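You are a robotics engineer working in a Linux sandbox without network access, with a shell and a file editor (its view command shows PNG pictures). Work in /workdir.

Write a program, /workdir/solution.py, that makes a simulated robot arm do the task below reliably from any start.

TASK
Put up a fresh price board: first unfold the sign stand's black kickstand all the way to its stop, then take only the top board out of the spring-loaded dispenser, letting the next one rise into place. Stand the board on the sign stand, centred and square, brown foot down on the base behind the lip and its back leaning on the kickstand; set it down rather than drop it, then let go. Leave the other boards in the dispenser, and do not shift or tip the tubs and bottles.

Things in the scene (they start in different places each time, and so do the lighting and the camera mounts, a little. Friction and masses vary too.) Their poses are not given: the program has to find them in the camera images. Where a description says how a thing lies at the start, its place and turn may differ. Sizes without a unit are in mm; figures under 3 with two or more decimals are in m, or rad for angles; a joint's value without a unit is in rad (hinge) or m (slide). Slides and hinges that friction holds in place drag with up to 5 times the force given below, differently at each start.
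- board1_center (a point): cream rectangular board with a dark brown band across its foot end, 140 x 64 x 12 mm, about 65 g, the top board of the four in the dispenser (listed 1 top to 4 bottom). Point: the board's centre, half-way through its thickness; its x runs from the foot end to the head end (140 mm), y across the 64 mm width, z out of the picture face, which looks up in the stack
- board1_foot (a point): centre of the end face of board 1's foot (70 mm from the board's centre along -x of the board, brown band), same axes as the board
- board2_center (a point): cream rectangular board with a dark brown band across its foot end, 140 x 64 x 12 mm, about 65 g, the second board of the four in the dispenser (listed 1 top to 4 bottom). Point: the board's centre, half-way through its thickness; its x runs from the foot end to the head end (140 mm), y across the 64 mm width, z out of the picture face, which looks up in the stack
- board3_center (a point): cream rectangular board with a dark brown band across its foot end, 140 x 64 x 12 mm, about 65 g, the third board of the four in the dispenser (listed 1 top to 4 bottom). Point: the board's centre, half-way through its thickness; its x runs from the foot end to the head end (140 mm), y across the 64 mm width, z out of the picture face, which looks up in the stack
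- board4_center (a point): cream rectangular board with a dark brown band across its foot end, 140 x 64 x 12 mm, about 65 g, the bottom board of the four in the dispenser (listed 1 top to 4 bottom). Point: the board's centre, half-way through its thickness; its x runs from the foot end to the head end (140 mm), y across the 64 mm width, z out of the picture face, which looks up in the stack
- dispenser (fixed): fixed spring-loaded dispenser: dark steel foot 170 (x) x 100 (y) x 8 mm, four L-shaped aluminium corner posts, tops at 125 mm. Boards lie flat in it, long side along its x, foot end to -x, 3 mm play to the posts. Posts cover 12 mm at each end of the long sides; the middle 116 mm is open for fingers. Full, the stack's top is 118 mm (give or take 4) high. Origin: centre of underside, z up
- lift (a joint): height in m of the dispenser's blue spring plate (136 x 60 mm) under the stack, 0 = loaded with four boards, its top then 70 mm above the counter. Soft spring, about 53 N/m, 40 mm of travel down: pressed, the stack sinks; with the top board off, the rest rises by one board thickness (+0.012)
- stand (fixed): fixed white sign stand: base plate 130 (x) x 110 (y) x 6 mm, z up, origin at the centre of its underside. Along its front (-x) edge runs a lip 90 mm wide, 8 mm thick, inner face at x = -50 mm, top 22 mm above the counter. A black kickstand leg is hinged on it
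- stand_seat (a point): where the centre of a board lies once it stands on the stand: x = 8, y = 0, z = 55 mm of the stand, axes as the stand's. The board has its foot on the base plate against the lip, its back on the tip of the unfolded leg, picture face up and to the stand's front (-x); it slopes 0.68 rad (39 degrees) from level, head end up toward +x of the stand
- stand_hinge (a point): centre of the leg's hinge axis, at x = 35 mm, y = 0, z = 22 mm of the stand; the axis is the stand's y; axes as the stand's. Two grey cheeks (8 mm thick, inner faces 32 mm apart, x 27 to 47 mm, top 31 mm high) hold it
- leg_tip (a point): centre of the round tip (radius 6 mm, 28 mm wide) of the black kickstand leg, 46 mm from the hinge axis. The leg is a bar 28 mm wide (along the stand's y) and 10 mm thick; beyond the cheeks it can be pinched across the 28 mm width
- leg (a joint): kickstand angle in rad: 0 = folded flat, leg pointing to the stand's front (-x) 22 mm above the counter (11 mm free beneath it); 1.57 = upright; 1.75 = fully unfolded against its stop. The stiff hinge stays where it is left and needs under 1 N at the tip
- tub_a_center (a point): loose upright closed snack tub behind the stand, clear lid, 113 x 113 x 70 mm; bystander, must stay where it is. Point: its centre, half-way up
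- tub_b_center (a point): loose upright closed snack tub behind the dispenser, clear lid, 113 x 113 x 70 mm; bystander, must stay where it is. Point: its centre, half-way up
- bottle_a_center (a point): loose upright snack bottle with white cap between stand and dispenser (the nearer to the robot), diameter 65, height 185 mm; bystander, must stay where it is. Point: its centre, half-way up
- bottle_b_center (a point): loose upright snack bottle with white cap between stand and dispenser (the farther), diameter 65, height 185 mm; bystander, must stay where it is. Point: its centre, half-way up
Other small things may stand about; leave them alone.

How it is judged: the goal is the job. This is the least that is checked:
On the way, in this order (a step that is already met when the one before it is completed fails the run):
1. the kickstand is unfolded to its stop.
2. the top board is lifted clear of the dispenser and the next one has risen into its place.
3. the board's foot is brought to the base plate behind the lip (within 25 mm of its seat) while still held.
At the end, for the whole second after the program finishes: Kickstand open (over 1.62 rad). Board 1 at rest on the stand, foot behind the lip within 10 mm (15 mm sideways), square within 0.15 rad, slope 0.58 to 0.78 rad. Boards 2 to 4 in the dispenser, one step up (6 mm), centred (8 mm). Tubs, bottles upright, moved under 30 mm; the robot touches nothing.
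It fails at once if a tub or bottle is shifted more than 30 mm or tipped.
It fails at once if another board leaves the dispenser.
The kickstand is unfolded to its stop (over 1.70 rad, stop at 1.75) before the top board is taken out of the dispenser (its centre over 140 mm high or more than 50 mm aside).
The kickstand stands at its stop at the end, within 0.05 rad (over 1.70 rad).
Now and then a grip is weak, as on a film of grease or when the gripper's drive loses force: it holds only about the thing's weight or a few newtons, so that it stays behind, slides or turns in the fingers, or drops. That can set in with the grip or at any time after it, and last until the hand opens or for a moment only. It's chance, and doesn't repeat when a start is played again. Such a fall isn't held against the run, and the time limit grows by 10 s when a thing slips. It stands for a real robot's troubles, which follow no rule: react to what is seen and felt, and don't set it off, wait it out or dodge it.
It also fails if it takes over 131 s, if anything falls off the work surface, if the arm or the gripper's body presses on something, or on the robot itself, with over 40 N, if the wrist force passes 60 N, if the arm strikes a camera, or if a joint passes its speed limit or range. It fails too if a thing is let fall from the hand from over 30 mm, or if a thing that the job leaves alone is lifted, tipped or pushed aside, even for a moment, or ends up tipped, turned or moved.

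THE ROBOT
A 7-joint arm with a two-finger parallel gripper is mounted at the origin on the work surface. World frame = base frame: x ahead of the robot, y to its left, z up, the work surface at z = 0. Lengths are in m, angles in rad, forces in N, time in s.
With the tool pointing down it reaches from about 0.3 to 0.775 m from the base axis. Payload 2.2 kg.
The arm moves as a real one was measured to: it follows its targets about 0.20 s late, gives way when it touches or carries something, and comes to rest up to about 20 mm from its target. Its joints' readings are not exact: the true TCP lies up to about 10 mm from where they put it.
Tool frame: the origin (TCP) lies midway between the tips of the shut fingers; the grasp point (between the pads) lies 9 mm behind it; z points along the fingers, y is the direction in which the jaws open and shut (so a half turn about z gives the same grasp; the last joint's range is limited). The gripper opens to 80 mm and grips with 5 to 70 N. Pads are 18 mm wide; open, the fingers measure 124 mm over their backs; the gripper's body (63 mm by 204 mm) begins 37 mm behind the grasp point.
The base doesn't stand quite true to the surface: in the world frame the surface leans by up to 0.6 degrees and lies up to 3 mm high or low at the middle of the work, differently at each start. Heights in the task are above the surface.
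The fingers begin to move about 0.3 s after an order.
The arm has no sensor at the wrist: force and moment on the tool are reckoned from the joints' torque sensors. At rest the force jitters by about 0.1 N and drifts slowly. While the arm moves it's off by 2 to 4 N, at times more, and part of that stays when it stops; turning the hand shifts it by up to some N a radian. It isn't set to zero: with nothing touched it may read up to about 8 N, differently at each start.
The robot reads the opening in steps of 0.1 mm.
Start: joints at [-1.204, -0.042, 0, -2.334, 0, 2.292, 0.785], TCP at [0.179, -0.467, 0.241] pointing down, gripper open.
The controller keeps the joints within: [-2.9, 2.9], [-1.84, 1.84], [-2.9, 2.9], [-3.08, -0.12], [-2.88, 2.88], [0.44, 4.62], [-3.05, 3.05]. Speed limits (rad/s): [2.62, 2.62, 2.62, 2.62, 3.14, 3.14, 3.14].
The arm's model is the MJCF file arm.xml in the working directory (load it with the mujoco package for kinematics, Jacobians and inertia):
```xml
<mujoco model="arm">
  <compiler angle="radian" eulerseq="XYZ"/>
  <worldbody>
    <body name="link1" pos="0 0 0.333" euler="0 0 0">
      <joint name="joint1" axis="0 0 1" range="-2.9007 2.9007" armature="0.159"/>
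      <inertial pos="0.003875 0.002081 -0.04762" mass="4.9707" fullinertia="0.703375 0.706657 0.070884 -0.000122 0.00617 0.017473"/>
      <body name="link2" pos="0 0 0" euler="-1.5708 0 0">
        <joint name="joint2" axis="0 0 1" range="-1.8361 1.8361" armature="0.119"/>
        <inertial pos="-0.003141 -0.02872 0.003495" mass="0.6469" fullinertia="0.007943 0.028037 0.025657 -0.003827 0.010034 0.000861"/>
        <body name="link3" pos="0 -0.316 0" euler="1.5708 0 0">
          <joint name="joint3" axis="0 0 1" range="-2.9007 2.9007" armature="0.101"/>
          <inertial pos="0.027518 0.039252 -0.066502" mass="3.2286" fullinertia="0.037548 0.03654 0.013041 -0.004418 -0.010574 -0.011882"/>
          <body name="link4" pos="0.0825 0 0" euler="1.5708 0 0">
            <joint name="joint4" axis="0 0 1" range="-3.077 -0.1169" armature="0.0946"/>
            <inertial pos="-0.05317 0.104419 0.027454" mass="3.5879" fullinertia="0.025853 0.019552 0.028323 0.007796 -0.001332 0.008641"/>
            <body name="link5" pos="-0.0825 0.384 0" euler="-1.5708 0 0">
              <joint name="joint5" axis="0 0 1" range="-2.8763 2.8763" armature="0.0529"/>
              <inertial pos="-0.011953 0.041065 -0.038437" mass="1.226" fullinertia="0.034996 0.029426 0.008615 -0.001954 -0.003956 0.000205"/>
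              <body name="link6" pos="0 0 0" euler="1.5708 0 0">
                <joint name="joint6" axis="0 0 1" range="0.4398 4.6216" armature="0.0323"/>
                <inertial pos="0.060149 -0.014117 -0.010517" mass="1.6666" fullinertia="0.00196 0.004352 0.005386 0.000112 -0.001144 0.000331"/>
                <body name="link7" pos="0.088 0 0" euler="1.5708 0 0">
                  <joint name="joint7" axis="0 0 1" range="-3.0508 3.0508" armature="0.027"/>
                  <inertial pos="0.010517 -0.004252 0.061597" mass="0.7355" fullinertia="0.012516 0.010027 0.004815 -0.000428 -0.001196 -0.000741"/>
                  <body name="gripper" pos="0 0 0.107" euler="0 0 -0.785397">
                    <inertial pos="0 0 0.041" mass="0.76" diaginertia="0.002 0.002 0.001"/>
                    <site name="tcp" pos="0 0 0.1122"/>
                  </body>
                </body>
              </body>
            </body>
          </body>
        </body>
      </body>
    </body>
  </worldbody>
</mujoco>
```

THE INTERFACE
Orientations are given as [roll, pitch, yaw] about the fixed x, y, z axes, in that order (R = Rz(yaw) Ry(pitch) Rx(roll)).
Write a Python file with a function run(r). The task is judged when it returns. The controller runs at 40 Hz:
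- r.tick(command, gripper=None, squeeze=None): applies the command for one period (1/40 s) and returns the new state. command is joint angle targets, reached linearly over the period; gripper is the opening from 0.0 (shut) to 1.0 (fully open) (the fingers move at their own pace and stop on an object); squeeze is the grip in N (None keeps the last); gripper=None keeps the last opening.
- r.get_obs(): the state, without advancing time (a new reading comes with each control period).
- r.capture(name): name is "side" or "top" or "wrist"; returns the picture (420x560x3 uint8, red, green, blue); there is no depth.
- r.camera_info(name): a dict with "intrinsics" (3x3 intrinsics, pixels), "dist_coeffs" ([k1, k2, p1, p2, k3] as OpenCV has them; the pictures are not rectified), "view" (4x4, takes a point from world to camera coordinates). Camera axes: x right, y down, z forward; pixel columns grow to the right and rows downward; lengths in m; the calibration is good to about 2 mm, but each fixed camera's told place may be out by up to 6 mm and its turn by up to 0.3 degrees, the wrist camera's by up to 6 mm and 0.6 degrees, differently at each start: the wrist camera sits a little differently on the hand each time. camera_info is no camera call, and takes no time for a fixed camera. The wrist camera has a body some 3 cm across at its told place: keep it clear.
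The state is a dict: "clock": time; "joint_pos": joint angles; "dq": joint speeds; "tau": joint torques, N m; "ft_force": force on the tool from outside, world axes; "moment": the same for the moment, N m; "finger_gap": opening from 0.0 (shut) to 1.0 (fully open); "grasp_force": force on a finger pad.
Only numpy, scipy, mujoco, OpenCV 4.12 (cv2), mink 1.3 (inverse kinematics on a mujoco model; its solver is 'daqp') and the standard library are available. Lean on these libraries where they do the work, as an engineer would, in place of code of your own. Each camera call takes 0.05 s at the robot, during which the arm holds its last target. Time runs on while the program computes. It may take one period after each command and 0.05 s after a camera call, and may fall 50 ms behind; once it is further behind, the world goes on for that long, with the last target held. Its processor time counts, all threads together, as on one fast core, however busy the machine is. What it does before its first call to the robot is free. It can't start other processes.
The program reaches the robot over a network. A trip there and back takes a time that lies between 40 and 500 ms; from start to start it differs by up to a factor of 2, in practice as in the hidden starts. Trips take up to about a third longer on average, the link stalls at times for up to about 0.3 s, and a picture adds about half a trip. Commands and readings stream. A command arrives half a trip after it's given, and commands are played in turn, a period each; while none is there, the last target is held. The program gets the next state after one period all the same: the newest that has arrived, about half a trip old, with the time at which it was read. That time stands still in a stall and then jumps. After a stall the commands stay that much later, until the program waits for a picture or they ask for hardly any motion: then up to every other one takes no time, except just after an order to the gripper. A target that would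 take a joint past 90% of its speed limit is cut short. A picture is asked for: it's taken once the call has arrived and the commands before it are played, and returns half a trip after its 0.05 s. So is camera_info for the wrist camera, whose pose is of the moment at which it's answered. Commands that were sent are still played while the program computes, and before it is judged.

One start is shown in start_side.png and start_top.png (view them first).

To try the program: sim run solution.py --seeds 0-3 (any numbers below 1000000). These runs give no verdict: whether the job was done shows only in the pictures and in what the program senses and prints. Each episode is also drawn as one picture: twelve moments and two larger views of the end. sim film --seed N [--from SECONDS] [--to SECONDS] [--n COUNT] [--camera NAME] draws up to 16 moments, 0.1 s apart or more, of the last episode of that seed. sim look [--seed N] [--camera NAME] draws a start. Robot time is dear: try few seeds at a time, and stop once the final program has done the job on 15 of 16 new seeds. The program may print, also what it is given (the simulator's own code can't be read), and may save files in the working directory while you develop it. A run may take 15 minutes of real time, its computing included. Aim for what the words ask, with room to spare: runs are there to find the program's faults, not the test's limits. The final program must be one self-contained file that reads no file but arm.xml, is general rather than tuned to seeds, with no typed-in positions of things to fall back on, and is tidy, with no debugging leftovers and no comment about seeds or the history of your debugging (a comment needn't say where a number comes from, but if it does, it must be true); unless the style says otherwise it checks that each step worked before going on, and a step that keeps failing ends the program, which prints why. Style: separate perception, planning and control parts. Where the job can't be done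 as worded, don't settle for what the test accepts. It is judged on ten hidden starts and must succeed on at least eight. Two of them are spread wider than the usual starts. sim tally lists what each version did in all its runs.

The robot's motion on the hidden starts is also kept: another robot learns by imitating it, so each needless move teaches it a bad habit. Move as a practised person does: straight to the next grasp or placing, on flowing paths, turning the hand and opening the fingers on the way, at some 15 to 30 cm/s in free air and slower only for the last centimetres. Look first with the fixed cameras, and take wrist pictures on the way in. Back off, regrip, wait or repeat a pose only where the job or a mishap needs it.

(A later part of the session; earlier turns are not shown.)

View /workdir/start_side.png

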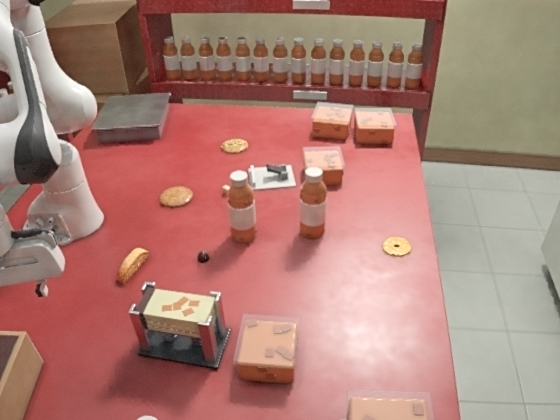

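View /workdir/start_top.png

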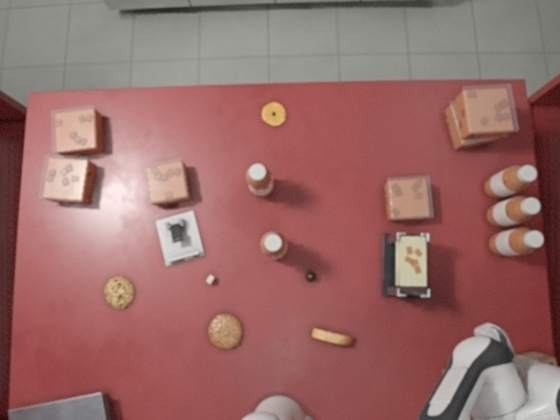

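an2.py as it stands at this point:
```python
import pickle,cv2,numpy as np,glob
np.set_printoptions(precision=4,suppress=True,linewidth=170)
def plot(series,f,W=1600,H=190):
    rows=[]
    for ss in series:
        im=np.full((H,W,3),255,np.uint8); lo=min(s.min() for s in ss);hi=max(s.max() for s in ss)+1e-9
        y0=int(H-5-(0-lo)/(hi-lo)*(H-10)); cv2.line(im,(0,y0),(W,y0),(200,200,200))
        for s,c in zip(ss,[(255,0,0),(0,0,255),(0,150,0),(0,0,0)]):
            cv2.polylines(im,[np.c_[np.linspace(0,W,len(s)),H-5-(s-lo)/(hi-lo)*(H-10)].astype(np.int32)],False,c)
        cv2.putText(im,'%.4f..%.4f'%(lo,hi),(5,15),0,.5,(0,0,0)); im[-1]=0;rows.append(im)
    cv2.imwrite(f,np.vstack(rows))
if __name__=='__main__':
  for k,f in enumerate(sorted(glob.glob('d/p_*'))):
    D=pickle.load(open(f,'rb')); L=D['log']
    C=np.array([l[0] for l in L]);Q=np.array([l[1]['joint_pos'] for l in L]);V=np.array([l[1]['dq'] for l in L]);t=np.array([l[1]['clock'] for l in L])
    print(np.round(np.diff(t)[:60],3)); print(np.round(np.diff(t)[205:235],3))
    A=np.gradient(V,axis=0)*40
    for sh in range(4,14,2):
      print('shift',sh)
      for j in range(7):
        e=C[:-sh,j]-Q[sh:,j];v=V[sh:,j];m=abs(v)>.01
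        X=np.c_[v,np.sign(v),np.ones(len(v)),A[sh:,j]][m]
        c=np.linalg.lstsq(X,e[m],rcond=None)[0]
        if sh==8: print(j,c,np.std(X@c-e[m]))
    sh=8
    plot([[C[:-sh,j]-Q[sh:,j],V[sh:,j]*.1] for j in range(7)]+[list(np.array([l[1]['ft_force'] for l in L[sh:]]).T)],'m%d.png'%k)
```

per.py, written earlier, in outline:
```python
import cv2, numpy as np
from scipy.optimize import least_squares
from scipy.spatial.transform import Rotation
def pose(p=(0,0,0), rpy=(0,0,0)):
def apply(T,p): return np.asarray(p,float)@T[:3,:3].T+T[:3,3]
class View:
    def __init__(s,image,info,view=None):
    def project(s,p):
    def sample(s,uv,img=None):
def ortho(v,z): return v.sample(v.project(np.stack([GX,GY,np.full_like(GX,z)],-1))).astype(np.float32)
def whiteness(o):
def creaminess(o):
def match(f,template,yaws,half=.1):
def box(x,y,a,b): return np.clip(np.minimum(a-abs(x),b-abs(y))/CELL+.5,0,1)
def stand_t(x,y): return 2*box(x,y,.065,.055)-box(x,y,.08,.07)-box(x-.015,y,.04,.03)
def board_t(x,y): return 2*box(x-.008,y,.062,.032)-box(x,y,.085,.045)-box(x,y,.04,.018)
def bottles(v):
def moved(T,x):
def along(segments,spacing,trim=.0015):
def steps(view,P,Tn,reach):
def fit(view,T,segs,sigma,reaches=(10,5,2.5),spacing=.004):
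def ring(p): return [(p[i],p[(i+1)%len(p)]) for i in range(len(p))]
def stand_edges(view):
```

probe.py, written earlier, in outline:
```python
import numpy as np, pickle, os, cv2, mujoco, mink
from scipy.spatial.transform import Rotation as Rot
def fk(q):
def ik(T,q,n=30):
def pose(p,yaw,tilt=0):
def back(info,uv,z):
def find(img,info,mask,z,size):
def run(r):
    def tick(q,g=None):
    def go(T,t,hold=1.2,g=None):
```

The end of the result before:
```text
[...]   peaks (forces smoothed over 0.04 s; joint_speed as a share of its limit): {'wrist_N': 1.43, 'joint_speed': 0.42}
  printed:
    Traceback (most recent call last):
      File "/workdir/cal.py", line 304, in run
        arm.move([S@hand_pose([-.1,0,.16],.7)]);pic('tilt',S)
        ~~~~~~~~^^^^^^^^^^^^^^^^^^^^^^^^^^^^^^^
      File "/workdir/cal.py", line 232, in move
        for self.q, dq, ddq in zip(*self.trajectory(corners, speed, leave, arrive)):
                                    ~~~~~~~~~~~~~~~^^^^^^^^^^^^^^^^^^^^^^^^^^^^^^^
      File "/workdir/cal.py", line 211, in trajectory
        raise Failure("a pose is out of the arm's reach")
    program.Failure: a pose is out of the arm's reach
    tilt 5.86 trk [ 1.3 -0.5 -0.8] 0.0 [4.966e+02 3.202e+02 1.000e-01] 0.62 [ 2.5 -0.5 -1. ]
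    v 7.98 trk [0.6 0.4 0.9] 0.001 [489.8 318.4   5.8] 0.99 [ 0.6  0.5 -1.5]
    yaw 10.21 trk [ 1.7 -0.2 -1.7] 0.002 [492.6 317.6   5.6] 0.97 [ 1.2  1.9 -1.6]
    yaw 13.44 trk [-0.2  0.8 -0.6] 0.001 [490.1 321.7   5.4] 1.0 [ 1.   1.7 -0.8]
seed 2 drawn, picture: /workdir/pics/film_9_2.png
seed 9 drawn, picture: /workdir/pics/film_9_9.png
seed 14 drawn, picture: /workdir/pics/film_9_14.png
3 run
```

```bash
cd /workdir; cat > iktest.py <<'E'
import sys,time
exec(open('src/head.py').read())
np.set_printoptions(precision=2,suppress=True,linewidth=170)
kin=Kinematics();q0=np.array([-1.204, -0.042, 0, -2.334, 0, 2.292, 0.785])
for (x,y,yaw) in[(.52,.26,.25),(.49,.32,.1),(.47,.37,-.3),(.42,-.34,.3),(.42,.1,-.3),(.68,.1,-.3),(.42,.35,-.45)]:
  S=pose([x,y,0],[0,0,yaw]); q=kin.solve(S@hand_pose([0,0,.25]),q0,30);print(x,y,yaw,q)
  for t in (.2,.35,.48,.6,.7,.85):
    T=S@hand_pose([.008,0,.055],t);t0=time.time();qq=kin.solve(T,q,20);t1=time.time();q2=kin.solve(T,qq,1);print('  ',t,qq,'%.4f %.3f'%(np.abs(kin.tool(qq)-T).max(),np.abs(q2-qq).max()),kin.link(qq,'link6')[:3,3],'%.4f'%(t1-t0));q=qq
E
python iktest.py
cat > he.py <<'E'
import pickle,glob,per
exec(open('src/head.py').read())
np.set_printoptions(precision=4,suppress=True,linewidth=170)
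kin=Kinematics()
def bundle(f):
    D=pickle.load(open(f,'rb')); X=D['wrist_i']['view']@kin.tool(D['obs']['joint_pos']);obs=[]
    for tag,im,o,T,n in D['pics']:
        v=per.View(im,D['wrist_i'],X@inv(kin.tool(o['joint_pos'])))
        P,Tn=per.along(per.stand_edges(v)(T),.004);uv,nn,ok=per.steps(v,apply(T,P),Tn@T[:3,:3].T,3)
        obs.append((o['joint_pos'],P[ok],uv[ok],nn[ok]))
    S=D['pics'][1][3];sig=np.array([.004]*3+[.006]*3+[.05]*3+[.02,.02,.05]+[.004]*7+[.005,2,2])
    def f(y):
        x=y*sig;K=D['wrist_i']['intrinsics'].copy();K[0,0]*=1+x[19];K[1,1]*=1+x[19];K[:2,2]+=x[20:]
        r=[]
        for q,P,uv,nn in obs:
            v=per.View(None,dict(D['wrist_i'],intrinsics=K),X@inv(pose(x[:3],x[3:6]))@inv(kin.tool(q+x[12:19])))
            r.append(((v.project(apply(per.moved(S,x[6:12]),P))-uv)*nn).sum(1)/.3)
        return np.r_[np.concatenate(r),y*3]
    s=least_squares(f,np.zeros(22),loss='soft_l1');x=s.x*sig
    print('cam',x[:6],'stand',x[6:12],'\njoint',x[12:19],x[19:],np.median(abs(s.fun))*.3)
    St=per.moved(S,x[6:12])
    for p in D['pics']:
        if p[0]=='touch':print('touch',apply(inv(St),kin.tool(p[2]['joint_pos']+x[12:19])[:3,3]))
    return D,X@inv(pose(x[:3],x[3:6]))
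if __name__=='__main__':
  for f in glob.glob('d/c_*'): D,X=bundle(f)
  from an2 import plot
  L=D['log'];P=np.array([kin.tool(l[1]['joint_pos'])[:3,3] for l in L]);G=np.array([kin.tool(l[2])[:3,3] for l in L]);C=np.array([kin.tool(l[0])[:3,3] for l in L])
  plot([[P[17:,i],G[:-17,i],C[:-17,i]] for i in range(3)]+[list((P[17:]-G[:-17]).T),list(np.array([l[3] for l in L]).T[[0,1,3,5]]),list(np.array([l[1]['ft_force'] for l in L]).T)],'m0.png')
E
python he.py
```

View /workdir/m0.png

```text
0.52 0.26 0.25 [ 0.46  0.17  0.   -2.03 -0.    2.21  1.  ]
   0.2 [ 0.52  0.51 -0.06 -2.2  -0.07  2.91  1.07] 0.0000 0.000 [0.41 0.21 0.25] 0.0015
   0.35 [ 0.65  0.52 -0.18 -2.29 -0.05  3.14  1.1 ] 0.0001 0.001 [0.39 0.2  0.23] 0.0015
   0.48 [ 0.74  0.56 -0.23 -2.34  0.12  3.35  0.99] 0.0002 0.002 [0.36 0.2  0.21] 0.0014
   0.6 [ 0.73  0.6  -0.18 -2.36  0.25  3.54  0.88] 0.0002 0.001 [0.34 0.21 0.19] 0.0015
   0.7 [ 0.7   0.65 -0.13 -2.37  0.3   3.7   0.84] 0.0001 0.000 [0.33 0.21 0.17] 0.0015
   0.85 [ 0.66  0.73 -0.07 -2.36  0.32  3.93  0.83] 0.0001 0.000 [0.31 0.2  0.13] 0.0015
0.49 0.32 0.1 [ 0.58  0.18  0.   -2.02 -0.    2.2   1.26]
   0.2 [ 0.69  0.52 -0.11 -2.18 -0.15  2.87  1.42] 0.0001 0.000 [0.39 0.26 0.26] 0.0014
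   0.35 [ 0.92  0.55 -0.33 -2.25 -0.17  3.07  1.51] 0.0002 0.001 [0.37 0.25 0.24] 0.0015
   0.48 [ 1.15  0.62 -0.51 -2.31  0.08  3.25  1.38] 0.0002 0.003 [0.34 0.25 0.22] 0.0017
   0.6 [ 1.25  0.69 -0.53 -2.32  0.35  3.4   1.22] 0.0003 0.002 [0.31 0.26 0.19] 0.0015
   0.7 [ 1.24  0.73 -0.46 -2.32  0.56  3.53  1.07] 0.0004 0.003 [0.3  0.28 0.17] 0.0015
   0.85 [ 1.05  0.78 -0.22 -2.27  0.77  3.8   0.83] 0.0003 0.006 [0.28 0.29 0.13] 0.0015
0.47 0.37 -0.3 [ 0.66  0.22  0.   -1.97 -0.    2.19  1.75]
   0.2 [ 0.81  0.55 -0.14 -2.09 -0.24  2.74  2.  ] 0.0001 0.000 [0.38 0.31 0.26] 0.0016
   0.35 [ 0.99  0.57 -0.31 -2.12 -0.44  2.82  2.23] 0.0002 0.000 [0.37 0.31 0.26] 0.0015
   0.48 [ 1.16  0.6  -0.48 -2.14 -0.62  2.87  2.46] 0.0003 0.001 [0.36 0.31 0.25] 0.0015
   0.6 [ 1.35  0.67 -0.66 -2.15 -0.72  2.91  2.63] 0.0003 0.002 [0.35 0.32 0.25] 0.0015
   0.7 [ 1.6   0.82 -0.87 -2.18 -0.5   3.    2.57] 0.0002 0.022 [0.33 0.32 0.23] 0.0018
   0.85 [ 1.84  1.08 -1.01 -2.22 -0.02  3.06  2.33] 0.0001 0.008 [0.29 0.33 0.2 ] 0.0014
0.42 -0.34 0.3 [-0.68  0.06  0.   -2.19 -0.    2.24 -0.2 ]
   0.2 [-0.86  0.44  0.18 -2.3   0.3   2.83 -0.5 ] 0.0001 0.001 [ 0.34 -0.28  0.26] 0.0015
   0.35 [-1.07  0.47  0.39 -2.32  0.56  2.9  -0.79] 0.0003 0.001 [ 0.33 -0.28  0.26] 0.0016
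   0.48 [-1.25  0.51  0.56 -2.31  0.81  2.92 -1.08] 0.0004 0.003 [ 0.33 -0.28  0.26] 0.0015
   0.6 [-1.19  0.5   0.48 -2.28  1.19  2.81 -1.43] 0.0002 0.018 [ 0.33 -0.29  0.27] 0.0015
   0.7 [-1.    0.47  0.24 -2.26  1.44  2.63 -1.64] 0.0003 0.003 [ 0.32 -0.31  0.27] 0.0015
   0.85 [-1.02  0.49  0.21 -2.25  1.57  2.48 -1.8 ] 0.0003 0.000 [ 0.3  -0.33  0.26] 0.0015
0.42 0.1 -0.3 [ 0.23 -0.25  0.   -2.54  0.    2.29  1.32]
   0.2 [ 0.58  0.28 -0.36 -2.68 -0.26  3.11  1.59] 0.0003 0.007 [0.31 0.07 0.26] 0.0014
   0.35 [ 0.93  0.36 -0.52 -2.73  0.35  3.32  1.2 ] 0.0005 0.006 [0.27 0.11 0.23] 0.0015
   0.48 [ 0.85  0.42 -0.35 -2.74  0.61  3.52  1.03] 0.0004 0.002 [0.25 0.13 0.21] 0.0015
   0.6 [ 0.77  0.49 -0.22 -2.74  0.69  3.72  1.01] 0.0003 0.001 [0.24 0.14 0.19] 0.0017
   0.7 [ 0.74  0.56 -0.15 -2.73  0.72  3.88  1.03] 0.0003 0.000 [0.22 0.14 0.17] 0.0014
   0.85 [ 0.7   0.68 -0.09 -2.7   0.76  4.11  1.05] 0.0002 0.001 [0.21 0.14 0.14] 0.0015
0.68 0.1 -0.3 [ 0.15  0.49  0.   -1.57 -0.    2.05  1.23]
   0.2 [ 0.21  0.73 -0.07 -1.77 -0.1   2.68  1.34] 0.0000 0.000 [0.56 0.09 0.25] 0.0017
   0.35 [ 0.32  0.72 -0.18 -1.86 -0.18  2.88  1.45] 0.0001 0.000 [0.54 0.09 0.24] 0.0015
   0.48 [ 0.48  0.75 -0.35 -1.93 -0.17  3.06  1.52] 0.0002 0.001 [0.52 0.09 0.22] 0.0014
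   0.6 [ 0.66  0.82 -0.51 -1.97  0.01  3.22  1.46] 0.0002 0.002 [0.5 0.1 0.2] 0.0015
   0.7 [ 0.76  0.89 -0.57 -1.99  0.22  3.33  1.35] 0.0003 0.002 [0.48 0.11 0.17] 0.0014
   0.85 [ 0.82  0.98 -0.57 -1.98  0.52  3.5   1.16] 0.0004 0.005 [0.47 0.13 0.14] 0.0016
0.42 0.35 -0.45 [ 0.69  0.08  0.   -2.16 -0.    2.24  1.93]
   0.2 [ 0.86  0.46 -0.16 -2.26 -0.31  2.77  2.24] 0.0001 0.001 [0.34 0.29 0.27] 0.0017
   0.35 [ 1.02  0.47 -0.3  -2.26 -0.58  2.79  2.53] 0.0002 0.001 [0.33 0.3  0.27] 0.0015
   0.48 [ 1.08  0.48 -0.35 -2.25 -0.85  2.75  2.8 ] 0.0003 0.002 [0.33 0.3  0.27] 0.0015
   0.6 [ 1.22  0.52 -0.46 -2.24 -0.98  2.72  2.97] 0.0004 0.000 [0.32 0.32 0.26] 0.0015
   0.7 [ 1.54  0.63 -0.75 -2.26 -0.86  2.78  2.97] 0.0004 0.000 [0.3  0.33 0.26] 0.0015
   0.85 [ 1.91  0.94 -1.02 -2.3  -0.39  2.89  2.75] 0.0001 0.018 [0.26 0.34 0.23] 0.0014
cam [ 0.0051 -0.0009 -0.0037 -0.0014 -0.0083  0.0009] stand [ 0.0018  0.009  -0.0072  0.024   0.0096 -0.0064] 
joint [ 0.      0.0163  0.0063 -0.0007  0.0123  0.0052  0.0004] [0.0029 2.1285 1.6178] 0.2394393431775064
touch [-0.0049 -0.0036  0.0037]
```

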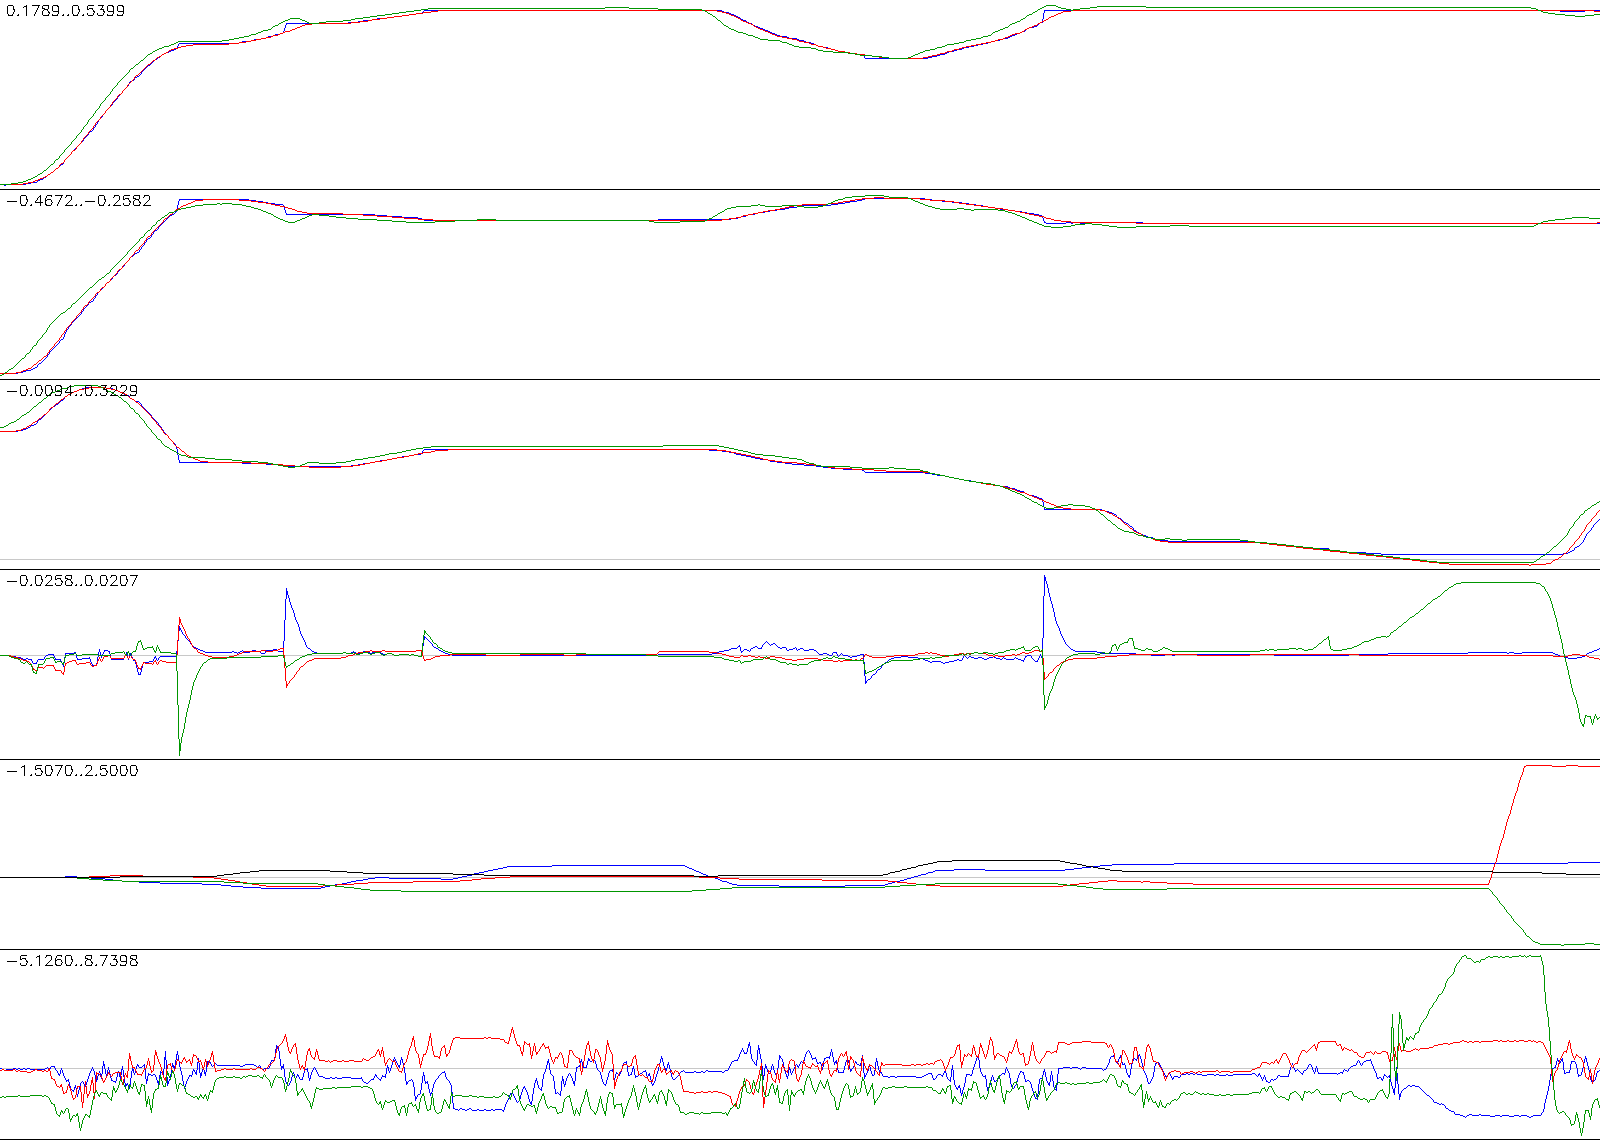

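```bash
cd /workdir; cat > cb.py <<'E'
import pickle,glob
from per import *
from probe import fk
np.set_printoptions(precision=4,suppress=True,linewidth=170)
px=np.array([[(133,194),(207,187),(217,286),(143,293)],[(283,205),(346,280),(290,326),(227,251)],[(139,300),(226,346),(191,410),(105,365)],[(264,337),(297,405),(208,444),(175,376)],[(298,418),(326,511),(256,532),(228,440)]],float)
xy=np.stack([.08-px[...,1]*.0002,.045-px[...,0]*.0002],-1); xy[...,0]=(xy[...,0]+.054)*1.02-.054
p0=[]
for s in xy:
    e=[s[1]-s[0],s[2]-s[1]];l=max(e,key=np.linalg.norm);p0+=[*s.mean(0),np.arctan2(l[1],l[0])]
p0=np.array(p0+[.01,.0075,-.054,.0003])
def segs(p):
    out=[]
    for x,y,a in p[:15].reshape(5,3):
        c=apply(pose([x,y,p[18]],[0,0,a]),np.array([(1,1,0),(1,-1,0),(-1,-1,0),(-1,1,0)])*[p[15],p[16],0]); out+=ring(c)
    return np.array(out+[((.07,-.018,0),(.07,.018,0)),((.055,.032,0),(-.05,.032,0)),((-.05,-.032,0),(.055,-.032,0)),((p[17],.03,0),(p[17],-.03,0))])
def pts(p):
    S=segs(p);s=np.linspace(.12,.88,8)[:,None];P=[a+s*(b-a) for a,b in S];T=[np.tile((b-a)/np.linalg.norm(b-a),(8,1)) for a,b in S]
    for i in(21,22):
        a,b=S[i];P.append(a+np.linspace(0,1,24)[:,None]*(b-a));T.append(np.tile(T[i][0],(24,1)))
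    return np.vstack(P),np.vstack(T)
V=[];Ts=[]
for f,T0 in zip(sorted(glob.glob('d/p_*')),[pose([.4614,.287,.129],[0,0,-.2838]),pose([.4180,.2578,.123],[0,0,-.25])]):
    D=pickle.load(open(f,'rb')); X=D['wrist_i']['view']@fk(D['obs']['joint_pos'])
    for tag,im,o0,o,n in D['pics'][4:7]:
        v=View(im,D['wrist_i'],X@np.linalg.inv(fk(o['joint_pos'])));S=segs(p0)
        T0,a,b=fit(v,T0,np.r_[S[:20],S[21:]],np.array([.02]*3+[.01,.01,.1]),(14,7,3),.003);V.append(v);Ts.append(T0);print(a,b)
p=p0.copy()
for r in (6,4,2.5,2.5):
    P,Tn=pts(p);O=[steps(v,apply(T,P),Tn@T[:3,:3].T,r) for v,T in zip(V,Ts)]
    def f(y):
        P=pts(p+y[:19]*1e-3)[0];R=[]
        for i,(v,T,(uv,n,ok)) in enumerate(zip(V,Ts,O)):
            M=moved(T,y[19+6*i:25+6*i]*1e-3);R.append((((v.project(apply(M,P))-uv)*n).sum(1))[ok]);R.append(M[:2,2]/.03)
        return np.concatenate(R+[y[18:19]*.3])
    s=least_squares(f,np.zeros(55),loss='cauchy',f_scale=.5);p=p+s.x[:19]*1e-3;Ts=[moved(T,s.x[19+6*i:25+6*i]*1e-3) for i,T in enumerate(Ts)]
    print(np.median(abs(s.fun)),p[15:])
print((p[:15].reshape(5,3)).round(5).tolist())
out=[]
for v,T in zip(V,Ts):
    print(T[:3,3],Rotation.from_matrix(T[:3,:3]).as_euler('xyz'))
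    a,b=np.meshgrid(np.arange(.08,-.08,-.0002),np.arange(.045,-.045,-.0002),indexing='ij')
    o=v.sample(v.project(apply(T,np.stack([a,b,0*a],-1))))[...,::-1].copy()
    for q in np.r_[pts(p)[0],[(-.07,y,0) for y in np.linspace(-.03,.03,9)]]: cv2.circle(o,(round((.045-q[1])/.0002),round((.08-q[0])/.0002)),1,(255,0,0),-1)
    out.append(o)
cv2.imwrite('m.png',np.vstack([np.hstack(out[:3]),np.hstack(out[3:])]))
E
python cb.py
cat > cf.py <<'E'
import pickle,glob
from per import *
from probe import fk
np.set_printoptions(precision=4,suppress=True,linewidth=170)
def pts(g,p):
    s=np.linspace(0,1,10)[:,None];h=g/2;P=[];T=[]
    for sg in(1,-1):
        for a,b in[((.009,h+.0075,0),(.009,h+.002,0)),((.009,h+p[1],-.012),(.009,h+p[0],-.002))]:
            a=np.array(a)*[1,sg,1];b=np.array(b)*[1,sg,1]
            if sg<0:a,b=b,a
            P.append(a+s*(b-a));T.append(np.tile((b-a)/np.linalg.norm(b-a),(10,1)))
    return np.vstack(P),np.vstack(T)
p=np.array([.0092,.0092]);out=[]
for f in sorted(glob.glob('d/p_*'))+sorted(glob.glob('d/c_*')):
    D=pickle.load(open(f,'rb')); X=D['wrist_i']['view']@fk(D['obs']['joint_pos']);V=[]
    for q in D['pics']:
        o=q[3] if 'p_' in f else q[2]
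        if q[0]!='touch':V.append((View(q[1][...,[1,0,2]].copy(),D['wrist_i'],X),o['finger_gap']*.08))
    x=np.array([-.0021,0,-.0069,0,0,0]) if '515' in f else np.array([-.0049,0,-.0026,0,0,0])
    for r in(10,5,2.5,2.5):
        O=[]
        for v,g in V:
            P,T=pts(g,p);M=moved(np.eye(4),x);O.append(steps(v,apply(M,P),T,r))
        def ff(y): return np.concatenate([((v.project(apply(moved(np.eye(4),y[:6]),pts(g,y[6:])[0]))-uv)*n).sum(1)[ok] for (v,g),(uv,n,ok) in zip(V,O)]+[y[3:6]/.004])
        s=least_squares(ff,np.r_[x,p],loss='cauchy',f_scale=.5,x_scale=1e-3);x=s.x[:6];p=s.x[6:]
    print(f,x,p,np.median(abs(s.fun)),len(s.fun)/len(V))
    for (v,g),(uv,n,ok) in zip(V,O): print('   ',round(g,4),((v.project(apply(moved(np.eye(4),x),pts(g,p)[0]))-uv)*n).sum(1).reshape(4,10).mean(1).round(2),ok.sum())
    v,g=V[1];im=cv2.resize(v.image[340:,:,[2,0,1]],None,fx=3,fy=3,interpolation=cv2.INTER_CUBIC)
    for u in v.project(apply(moved(np.eye(4),x),pts(g,p)[0])):cv2.circle(im,(round(u[0]*3+1),round((u[1]-340)*3+1)),1,(0,255,0),-1)
    out.append(im)
cv2.imwrite('m1.png',np.vstack(out))
E
python cf.py
```

View /workdir/m.png

View /workdir/m1.png

```text
0.9494949494949495 0.3342413176812071
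0.8686868686868687 0.3536691154693635
0.6464646464646465 0.42283485550840566
0.9393939393939394 0.33783981827765025
0.8787878787878788 0.30995764553334926
0.7676767676767676 0.3967274085986387
0.1582138763304251 [ 0.01    0.0075 -0.0526  0.0022]
0.150696099699384 [ 0.01    0.0075 -0.0525  0.0022]
0.1501169361774039 [ 0.01    0.0075 -0.0525  0.0022]
0.14884961509661307 [ 0.01    0.0075 -0.0525  0.0022]
[[0.03562, 0.00989, -3.04203], [0.03057, -0.012, -2.4434], [0.01279, 0.01184, -2.04498], [0.00576, -0.00202, 2.00195], [-0.01116, -0.01004, -2.83909]]
[0.4584 0.2879 0.1295] [ 0.0148 -0.0092 -0.2845]
[0.4582 0.2883 0.1291] [ 0.0164 -0.0001 -0.2834]
[0.4584 0.2884 0.1292] [ 0.0185 -0.0063 -0.2824]
[0.4132 0.2587 0.124 ] [ 0.0139 -0.0138 -0.2512]
[0.413  0.2603 0.123 ] [ 0.0133 -0.007  -0.249 ]
[0.413  0.261  0.1225] [ 0.013  -0.0081 -0.2479]
d/p_0.515.pkl [ 0.003  -0.001  -0.0152  0.0007 -0.     -0.0009] [0.0088 0.0064] 0.7319844616720842 5.0
    0.08 [-0.43 -0.59 -0.31 -3.25] 4
    0.08 [ 0.06 -0.29 -0.37 -3.2 ] 3
    0.048 [ 0.3   4.77 -0.22  1.52] 3
    0.08 [-0.72 -0.38 -0.57 -2.37] 4
    0.08 [ 0.02 -0.37 -0.39 -3.08] 9
    0.08 [-0.69 -0.6  -0.18 -2.75] 9
    0.08 [ 0.68  0.08 -0.66 -2.7 ] 5
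    0.0004 [ 0.23  8.83 -1.01  5.42] 0
d/p_0.539.pkl [-0.006   0.0011 -0.0035  0.0036 -0.0001 -0.001 ] [0.0085 0.0058] 0.8243103425602694 16.375
    0.08 [-1.79 -0.62 -0.82  0.65] 19
    0.08 [-0.92 -0.67 -0.23 -0.32] 19
    0.048 [-1.49  0.69 -0.84 -0.27] 15
    0.08 [ 0.55 -0.08  0.58 -0.17] 11
    0.08 [-0.34 -0.07  0.5   0.03] 18
    0.08 [-0.14 -0.34 -0.5  -0.15] 23
    0.08 [-0.97  0.75  0.1   0.06] 8
    0.0004 [ 1.8  -0.24  1.88  0.8 ] 15
d/c_0.528.pkl [-0.0119 -0.0009  0.003  -0.0159 -0.      0.0005] [0.0113 0.0086] 0.7819645363537151 11.5
    0.08 [-2.24 -1.48  1.1  -0.14] 6
    0.08 [-2.6  -0.42  0.49  0.03] 13
    0.08 [-3.04 -0.53  0.01 -0.56] 0
    0.08 [-1.92 -0.68  0.72  0.41] 23
    0.08 [-3.52 -0.12  1.08 -0.78] 1
    0.07 [-2.53  0.91 -0.14 -0.01] 14
    0.07 [-1.35  1.23  1.   -0.04] 17
    0.08 [-3.12 -0.11  0.56 -0.2 ] 15
```

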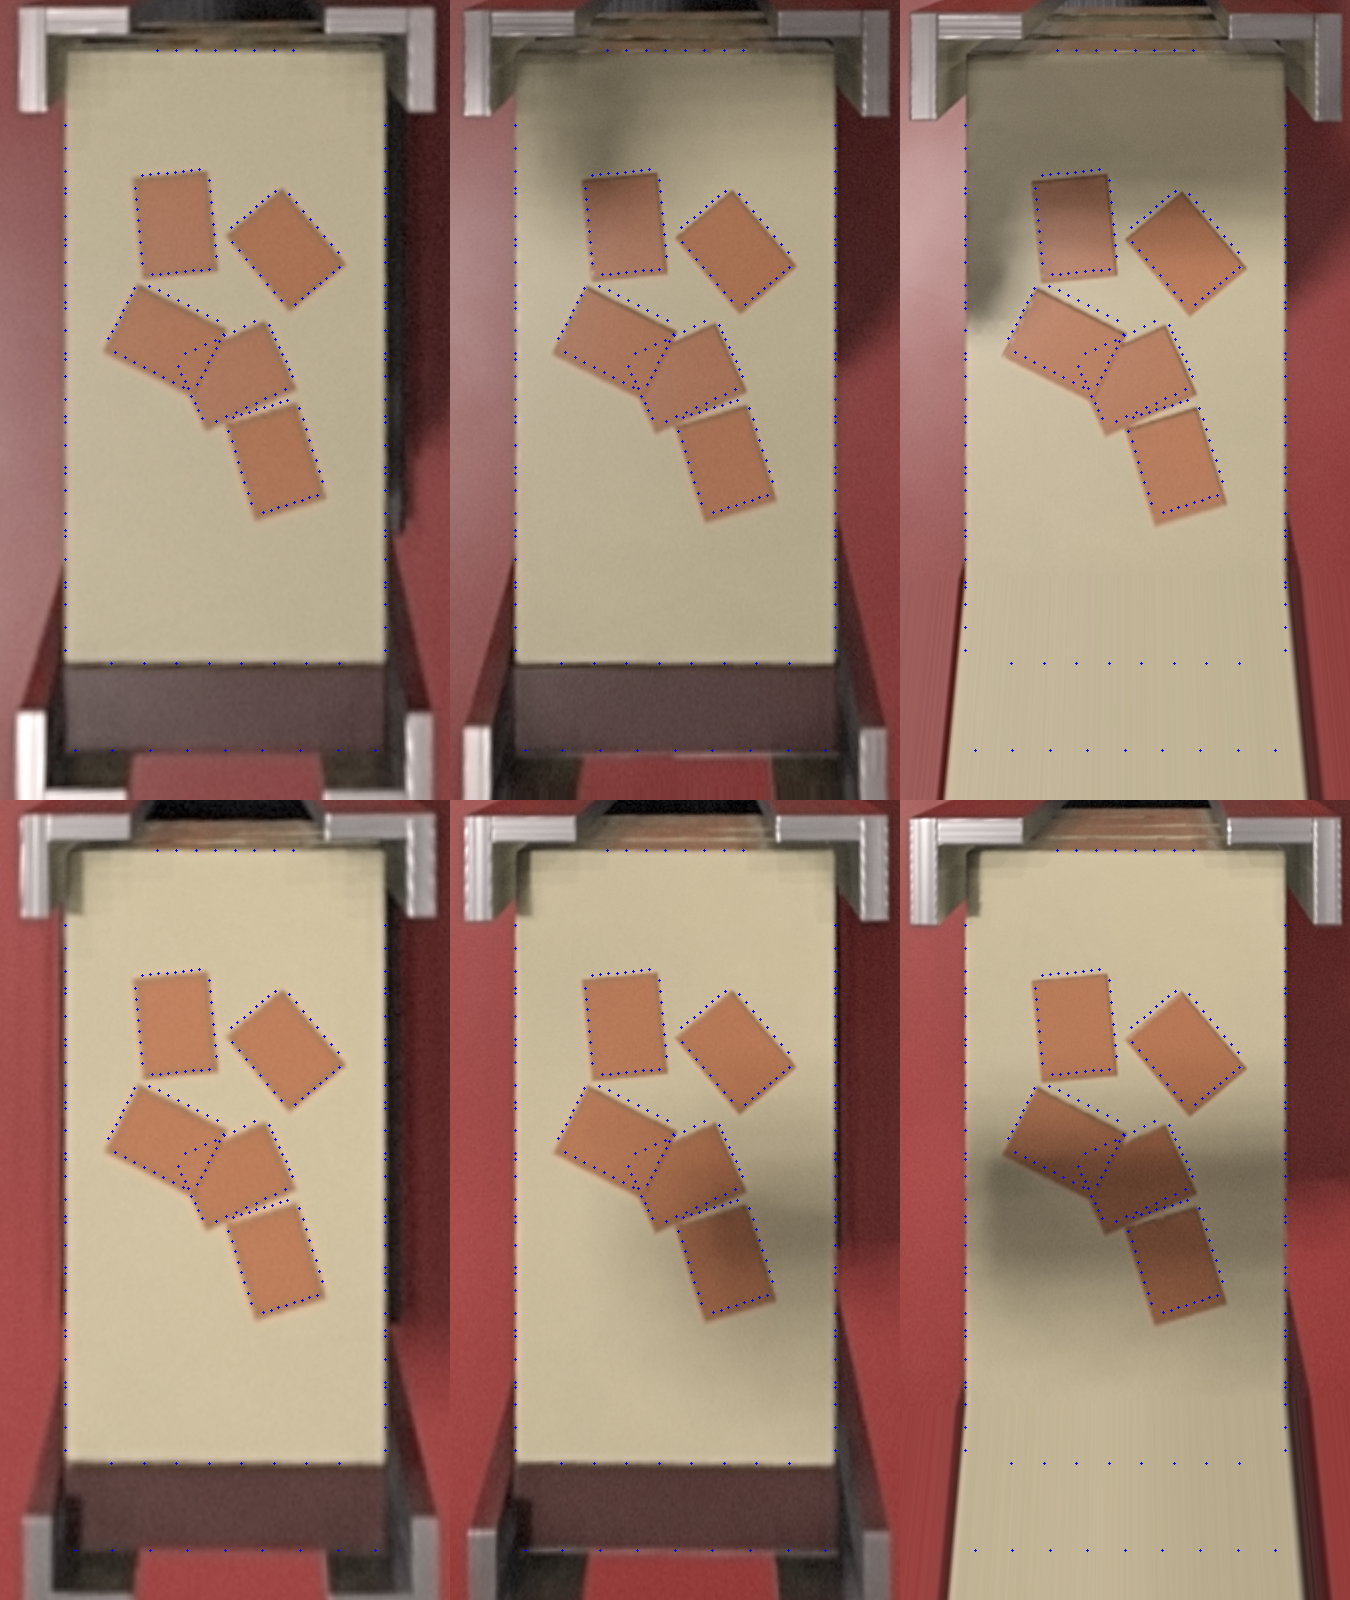

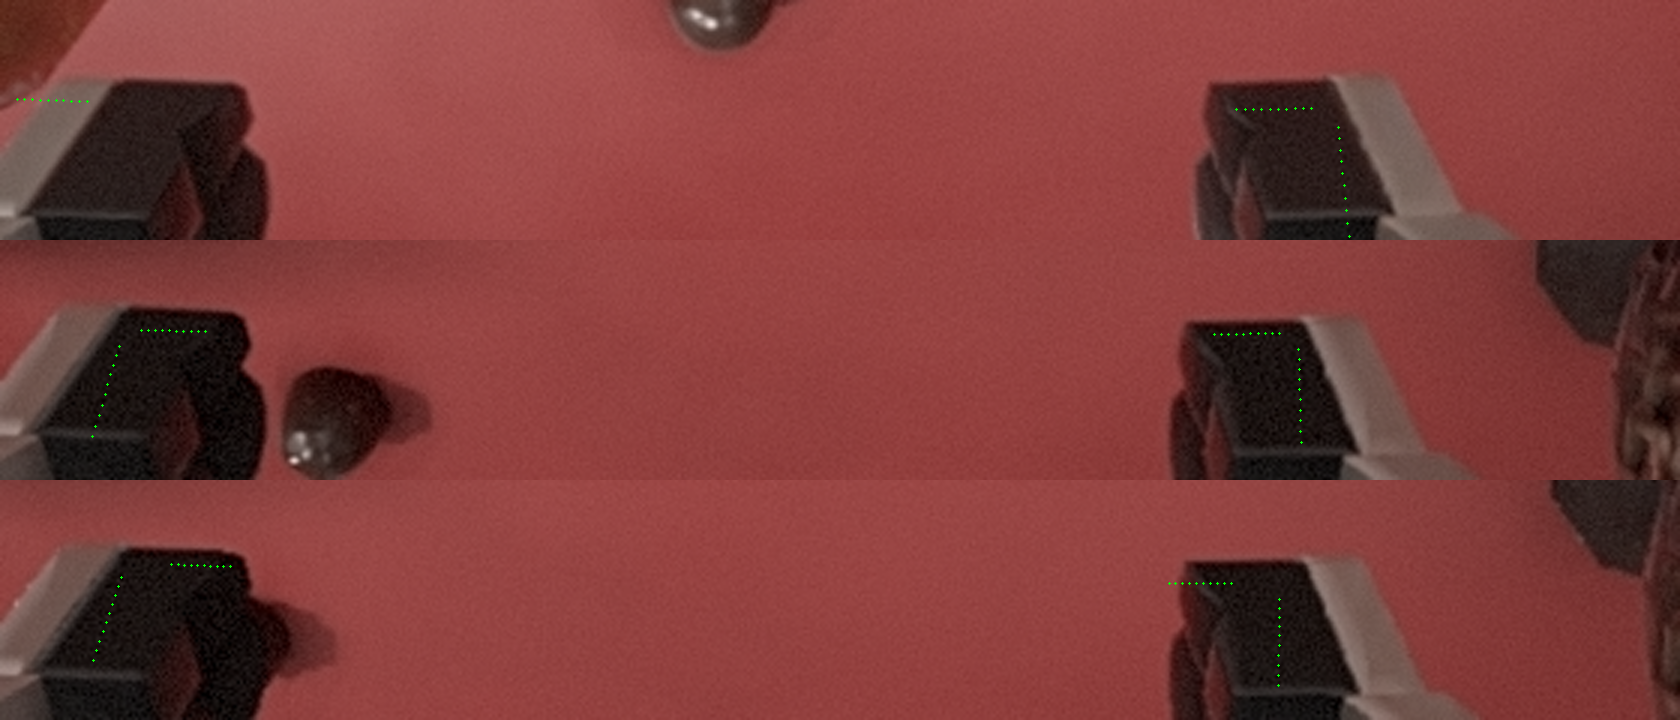

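```bash
cd /workdir; sed -i 's/if sg<0:a,b=b,a/if sg>0:a,b=b,a/' cf.py; python cf.py
sed -e 's/p0=np.array(p0+\[.01,.0075,-.054,.0003\])/p0=np.array(p0+[.01,.0075,-.054]+[.001]*5)/; s/for x,y,a in p\[:15\].reshape(5,3):/for (x,y,a),z in zip(p[:15].reshape(5,3),p[18:]):/; s/x,y,p\[18\]/x,y,z/; s/y\[:19\]/y[:23]/; s/19+6\*i:25+6\*i/23+6*i:29+6*i/g; s/y\[18:19\]/y[18:23]/; s/zeros(55)/zeros(59)/; s/s.x\[:19\]/s.x[:23]/' cb.py > cb2.py; python cb2.py
```

View /workdir/m1.png

```text
d/p_0.515.pkl [-0.0023  0.0002 -0.0064  0.0031  0.0001 -0.0026] [0.0115 0.0116] 0.14357921050452227 36.0
    0.08 [-0.01 -0.03  0.15  0.29] 35
    0.08 [-0.02  0.05  0.11  0.47] 34
    0.048 [ 0.3   0.11 -0.01  0.76] 38
    0.08 [ 0.03 -0.2   0.02 -0.03] 33
    0.08 [-0.05 -0.11  0.09 -0.45] 35
    0.08 [-0.04  0.27  0.02 -0.04] 35
    0.08 [-0.06  0.15  0.01 -0.09] 35
    0.0004 [ 0.54  0.19 -0.42 -0.06] 40
d/p_0.539.pkl [-0.0037  0.001  -0.004  -0.0031 -0.0001  0.005 ] [0.009  0.0091] 0.15345253242697862 40.375
    0.08 [-0.08  0.03  0.11  0.22] 40
    0.08 [-0.07 -0.12  0.07  0.26] 40
    0.048 [ 0.04 -0.09 -0.07 -0.11] 40
    0.08 [ 0.04  0.32 -0.16 -0.32] 40
    0.08 [ 0.02 -0.   -0.04  0.53] 40
    0.08 [ 0.03 -0.11  0.1   0.5 ] 40
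    0.08 [-0.02 -0.02 -0.38  0.55] 40
    0.0004 [-0.02 -0.03 -0.04  0.15] 40
d/c_0.528.pkl [-0.0037  0.001  -0.004  -0.0071 -0.0001  0.0012] [0.0091 0.0091] 0.2174110140408295 40.375
    0.08 [-0.14  0.4  -0.18 -0.38] 40
    0.08 [-0.19 -0.18  0.14  0.32] 40
    0.08 [-0.04 -0.05  0.16  0.15] 40
    0.08 [-0.01 -0.01  0.17  0.53] 40
    0.08 [-0.2   0.31 -0.15 -0.28] 40
    0.07 [ 0.02 -0.08 -0.11  0.05] 40
    0.07 [ 0.25 -0.11  0.01  0.3 ] 40
    0.08 [ 0.26 -0.12  0.06  0.23] 40
0.9191919191919192 0.34107770291290457
0.8484848484848485 0.3591562255214527
0.6464646464646465 0.4032972257974499
0.9040404040404041 0.35057853405205874
0.8585858585858586 0.35352049682821873
0.7474747474747475 0.3924307147571859
0.1308652405409382 [ 0.01    0.0075 -0.0526  0.0031  0.0016  0.0024  0.0019  0.0014]
0.12464484568671766 [ 0.01    0.0075 -0.0526  0.0032  0.0017  0.0024  0.0019  0.0014]
0.12665943688317352 [ 0.01    0.0075 -0.0526  0.0032  0.0017  0.0024  0.002   0.0015]
0.12597927959737548 [ 0.01    0.0075 -0.0526  0.0032  0.0017  0.0024  0.002   0.0015]
[[0.03599, 0.00977, -3.04027], [0.03038, -0.01205, -2.44116], [0.0129, 0.01177, -2.04163], [0.00566, -0.00207, 2.00127], [-0.0116, -0.0101, -2.8368]]
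[0.4584 0.2879 0.1294] [ 0.0134 -0.0111 -0.2839]
[0.4583 0.2883 0.1292] [ 0.012  -0.0003 -0.2834]
[0.4583 0.2884 0.1292] [ 0.01  -0.001 -0.283]
[0.4133 0.2587 0.124 ] [ 0.0123 -0.0157 -0.2505]
[0.413  0.2603 0.123 ] [ 0.0078 -0.0063 -0.2492]
[0.4129 0.261  0.1225] [ 0.0046 -0.0025 -0.2488]
```

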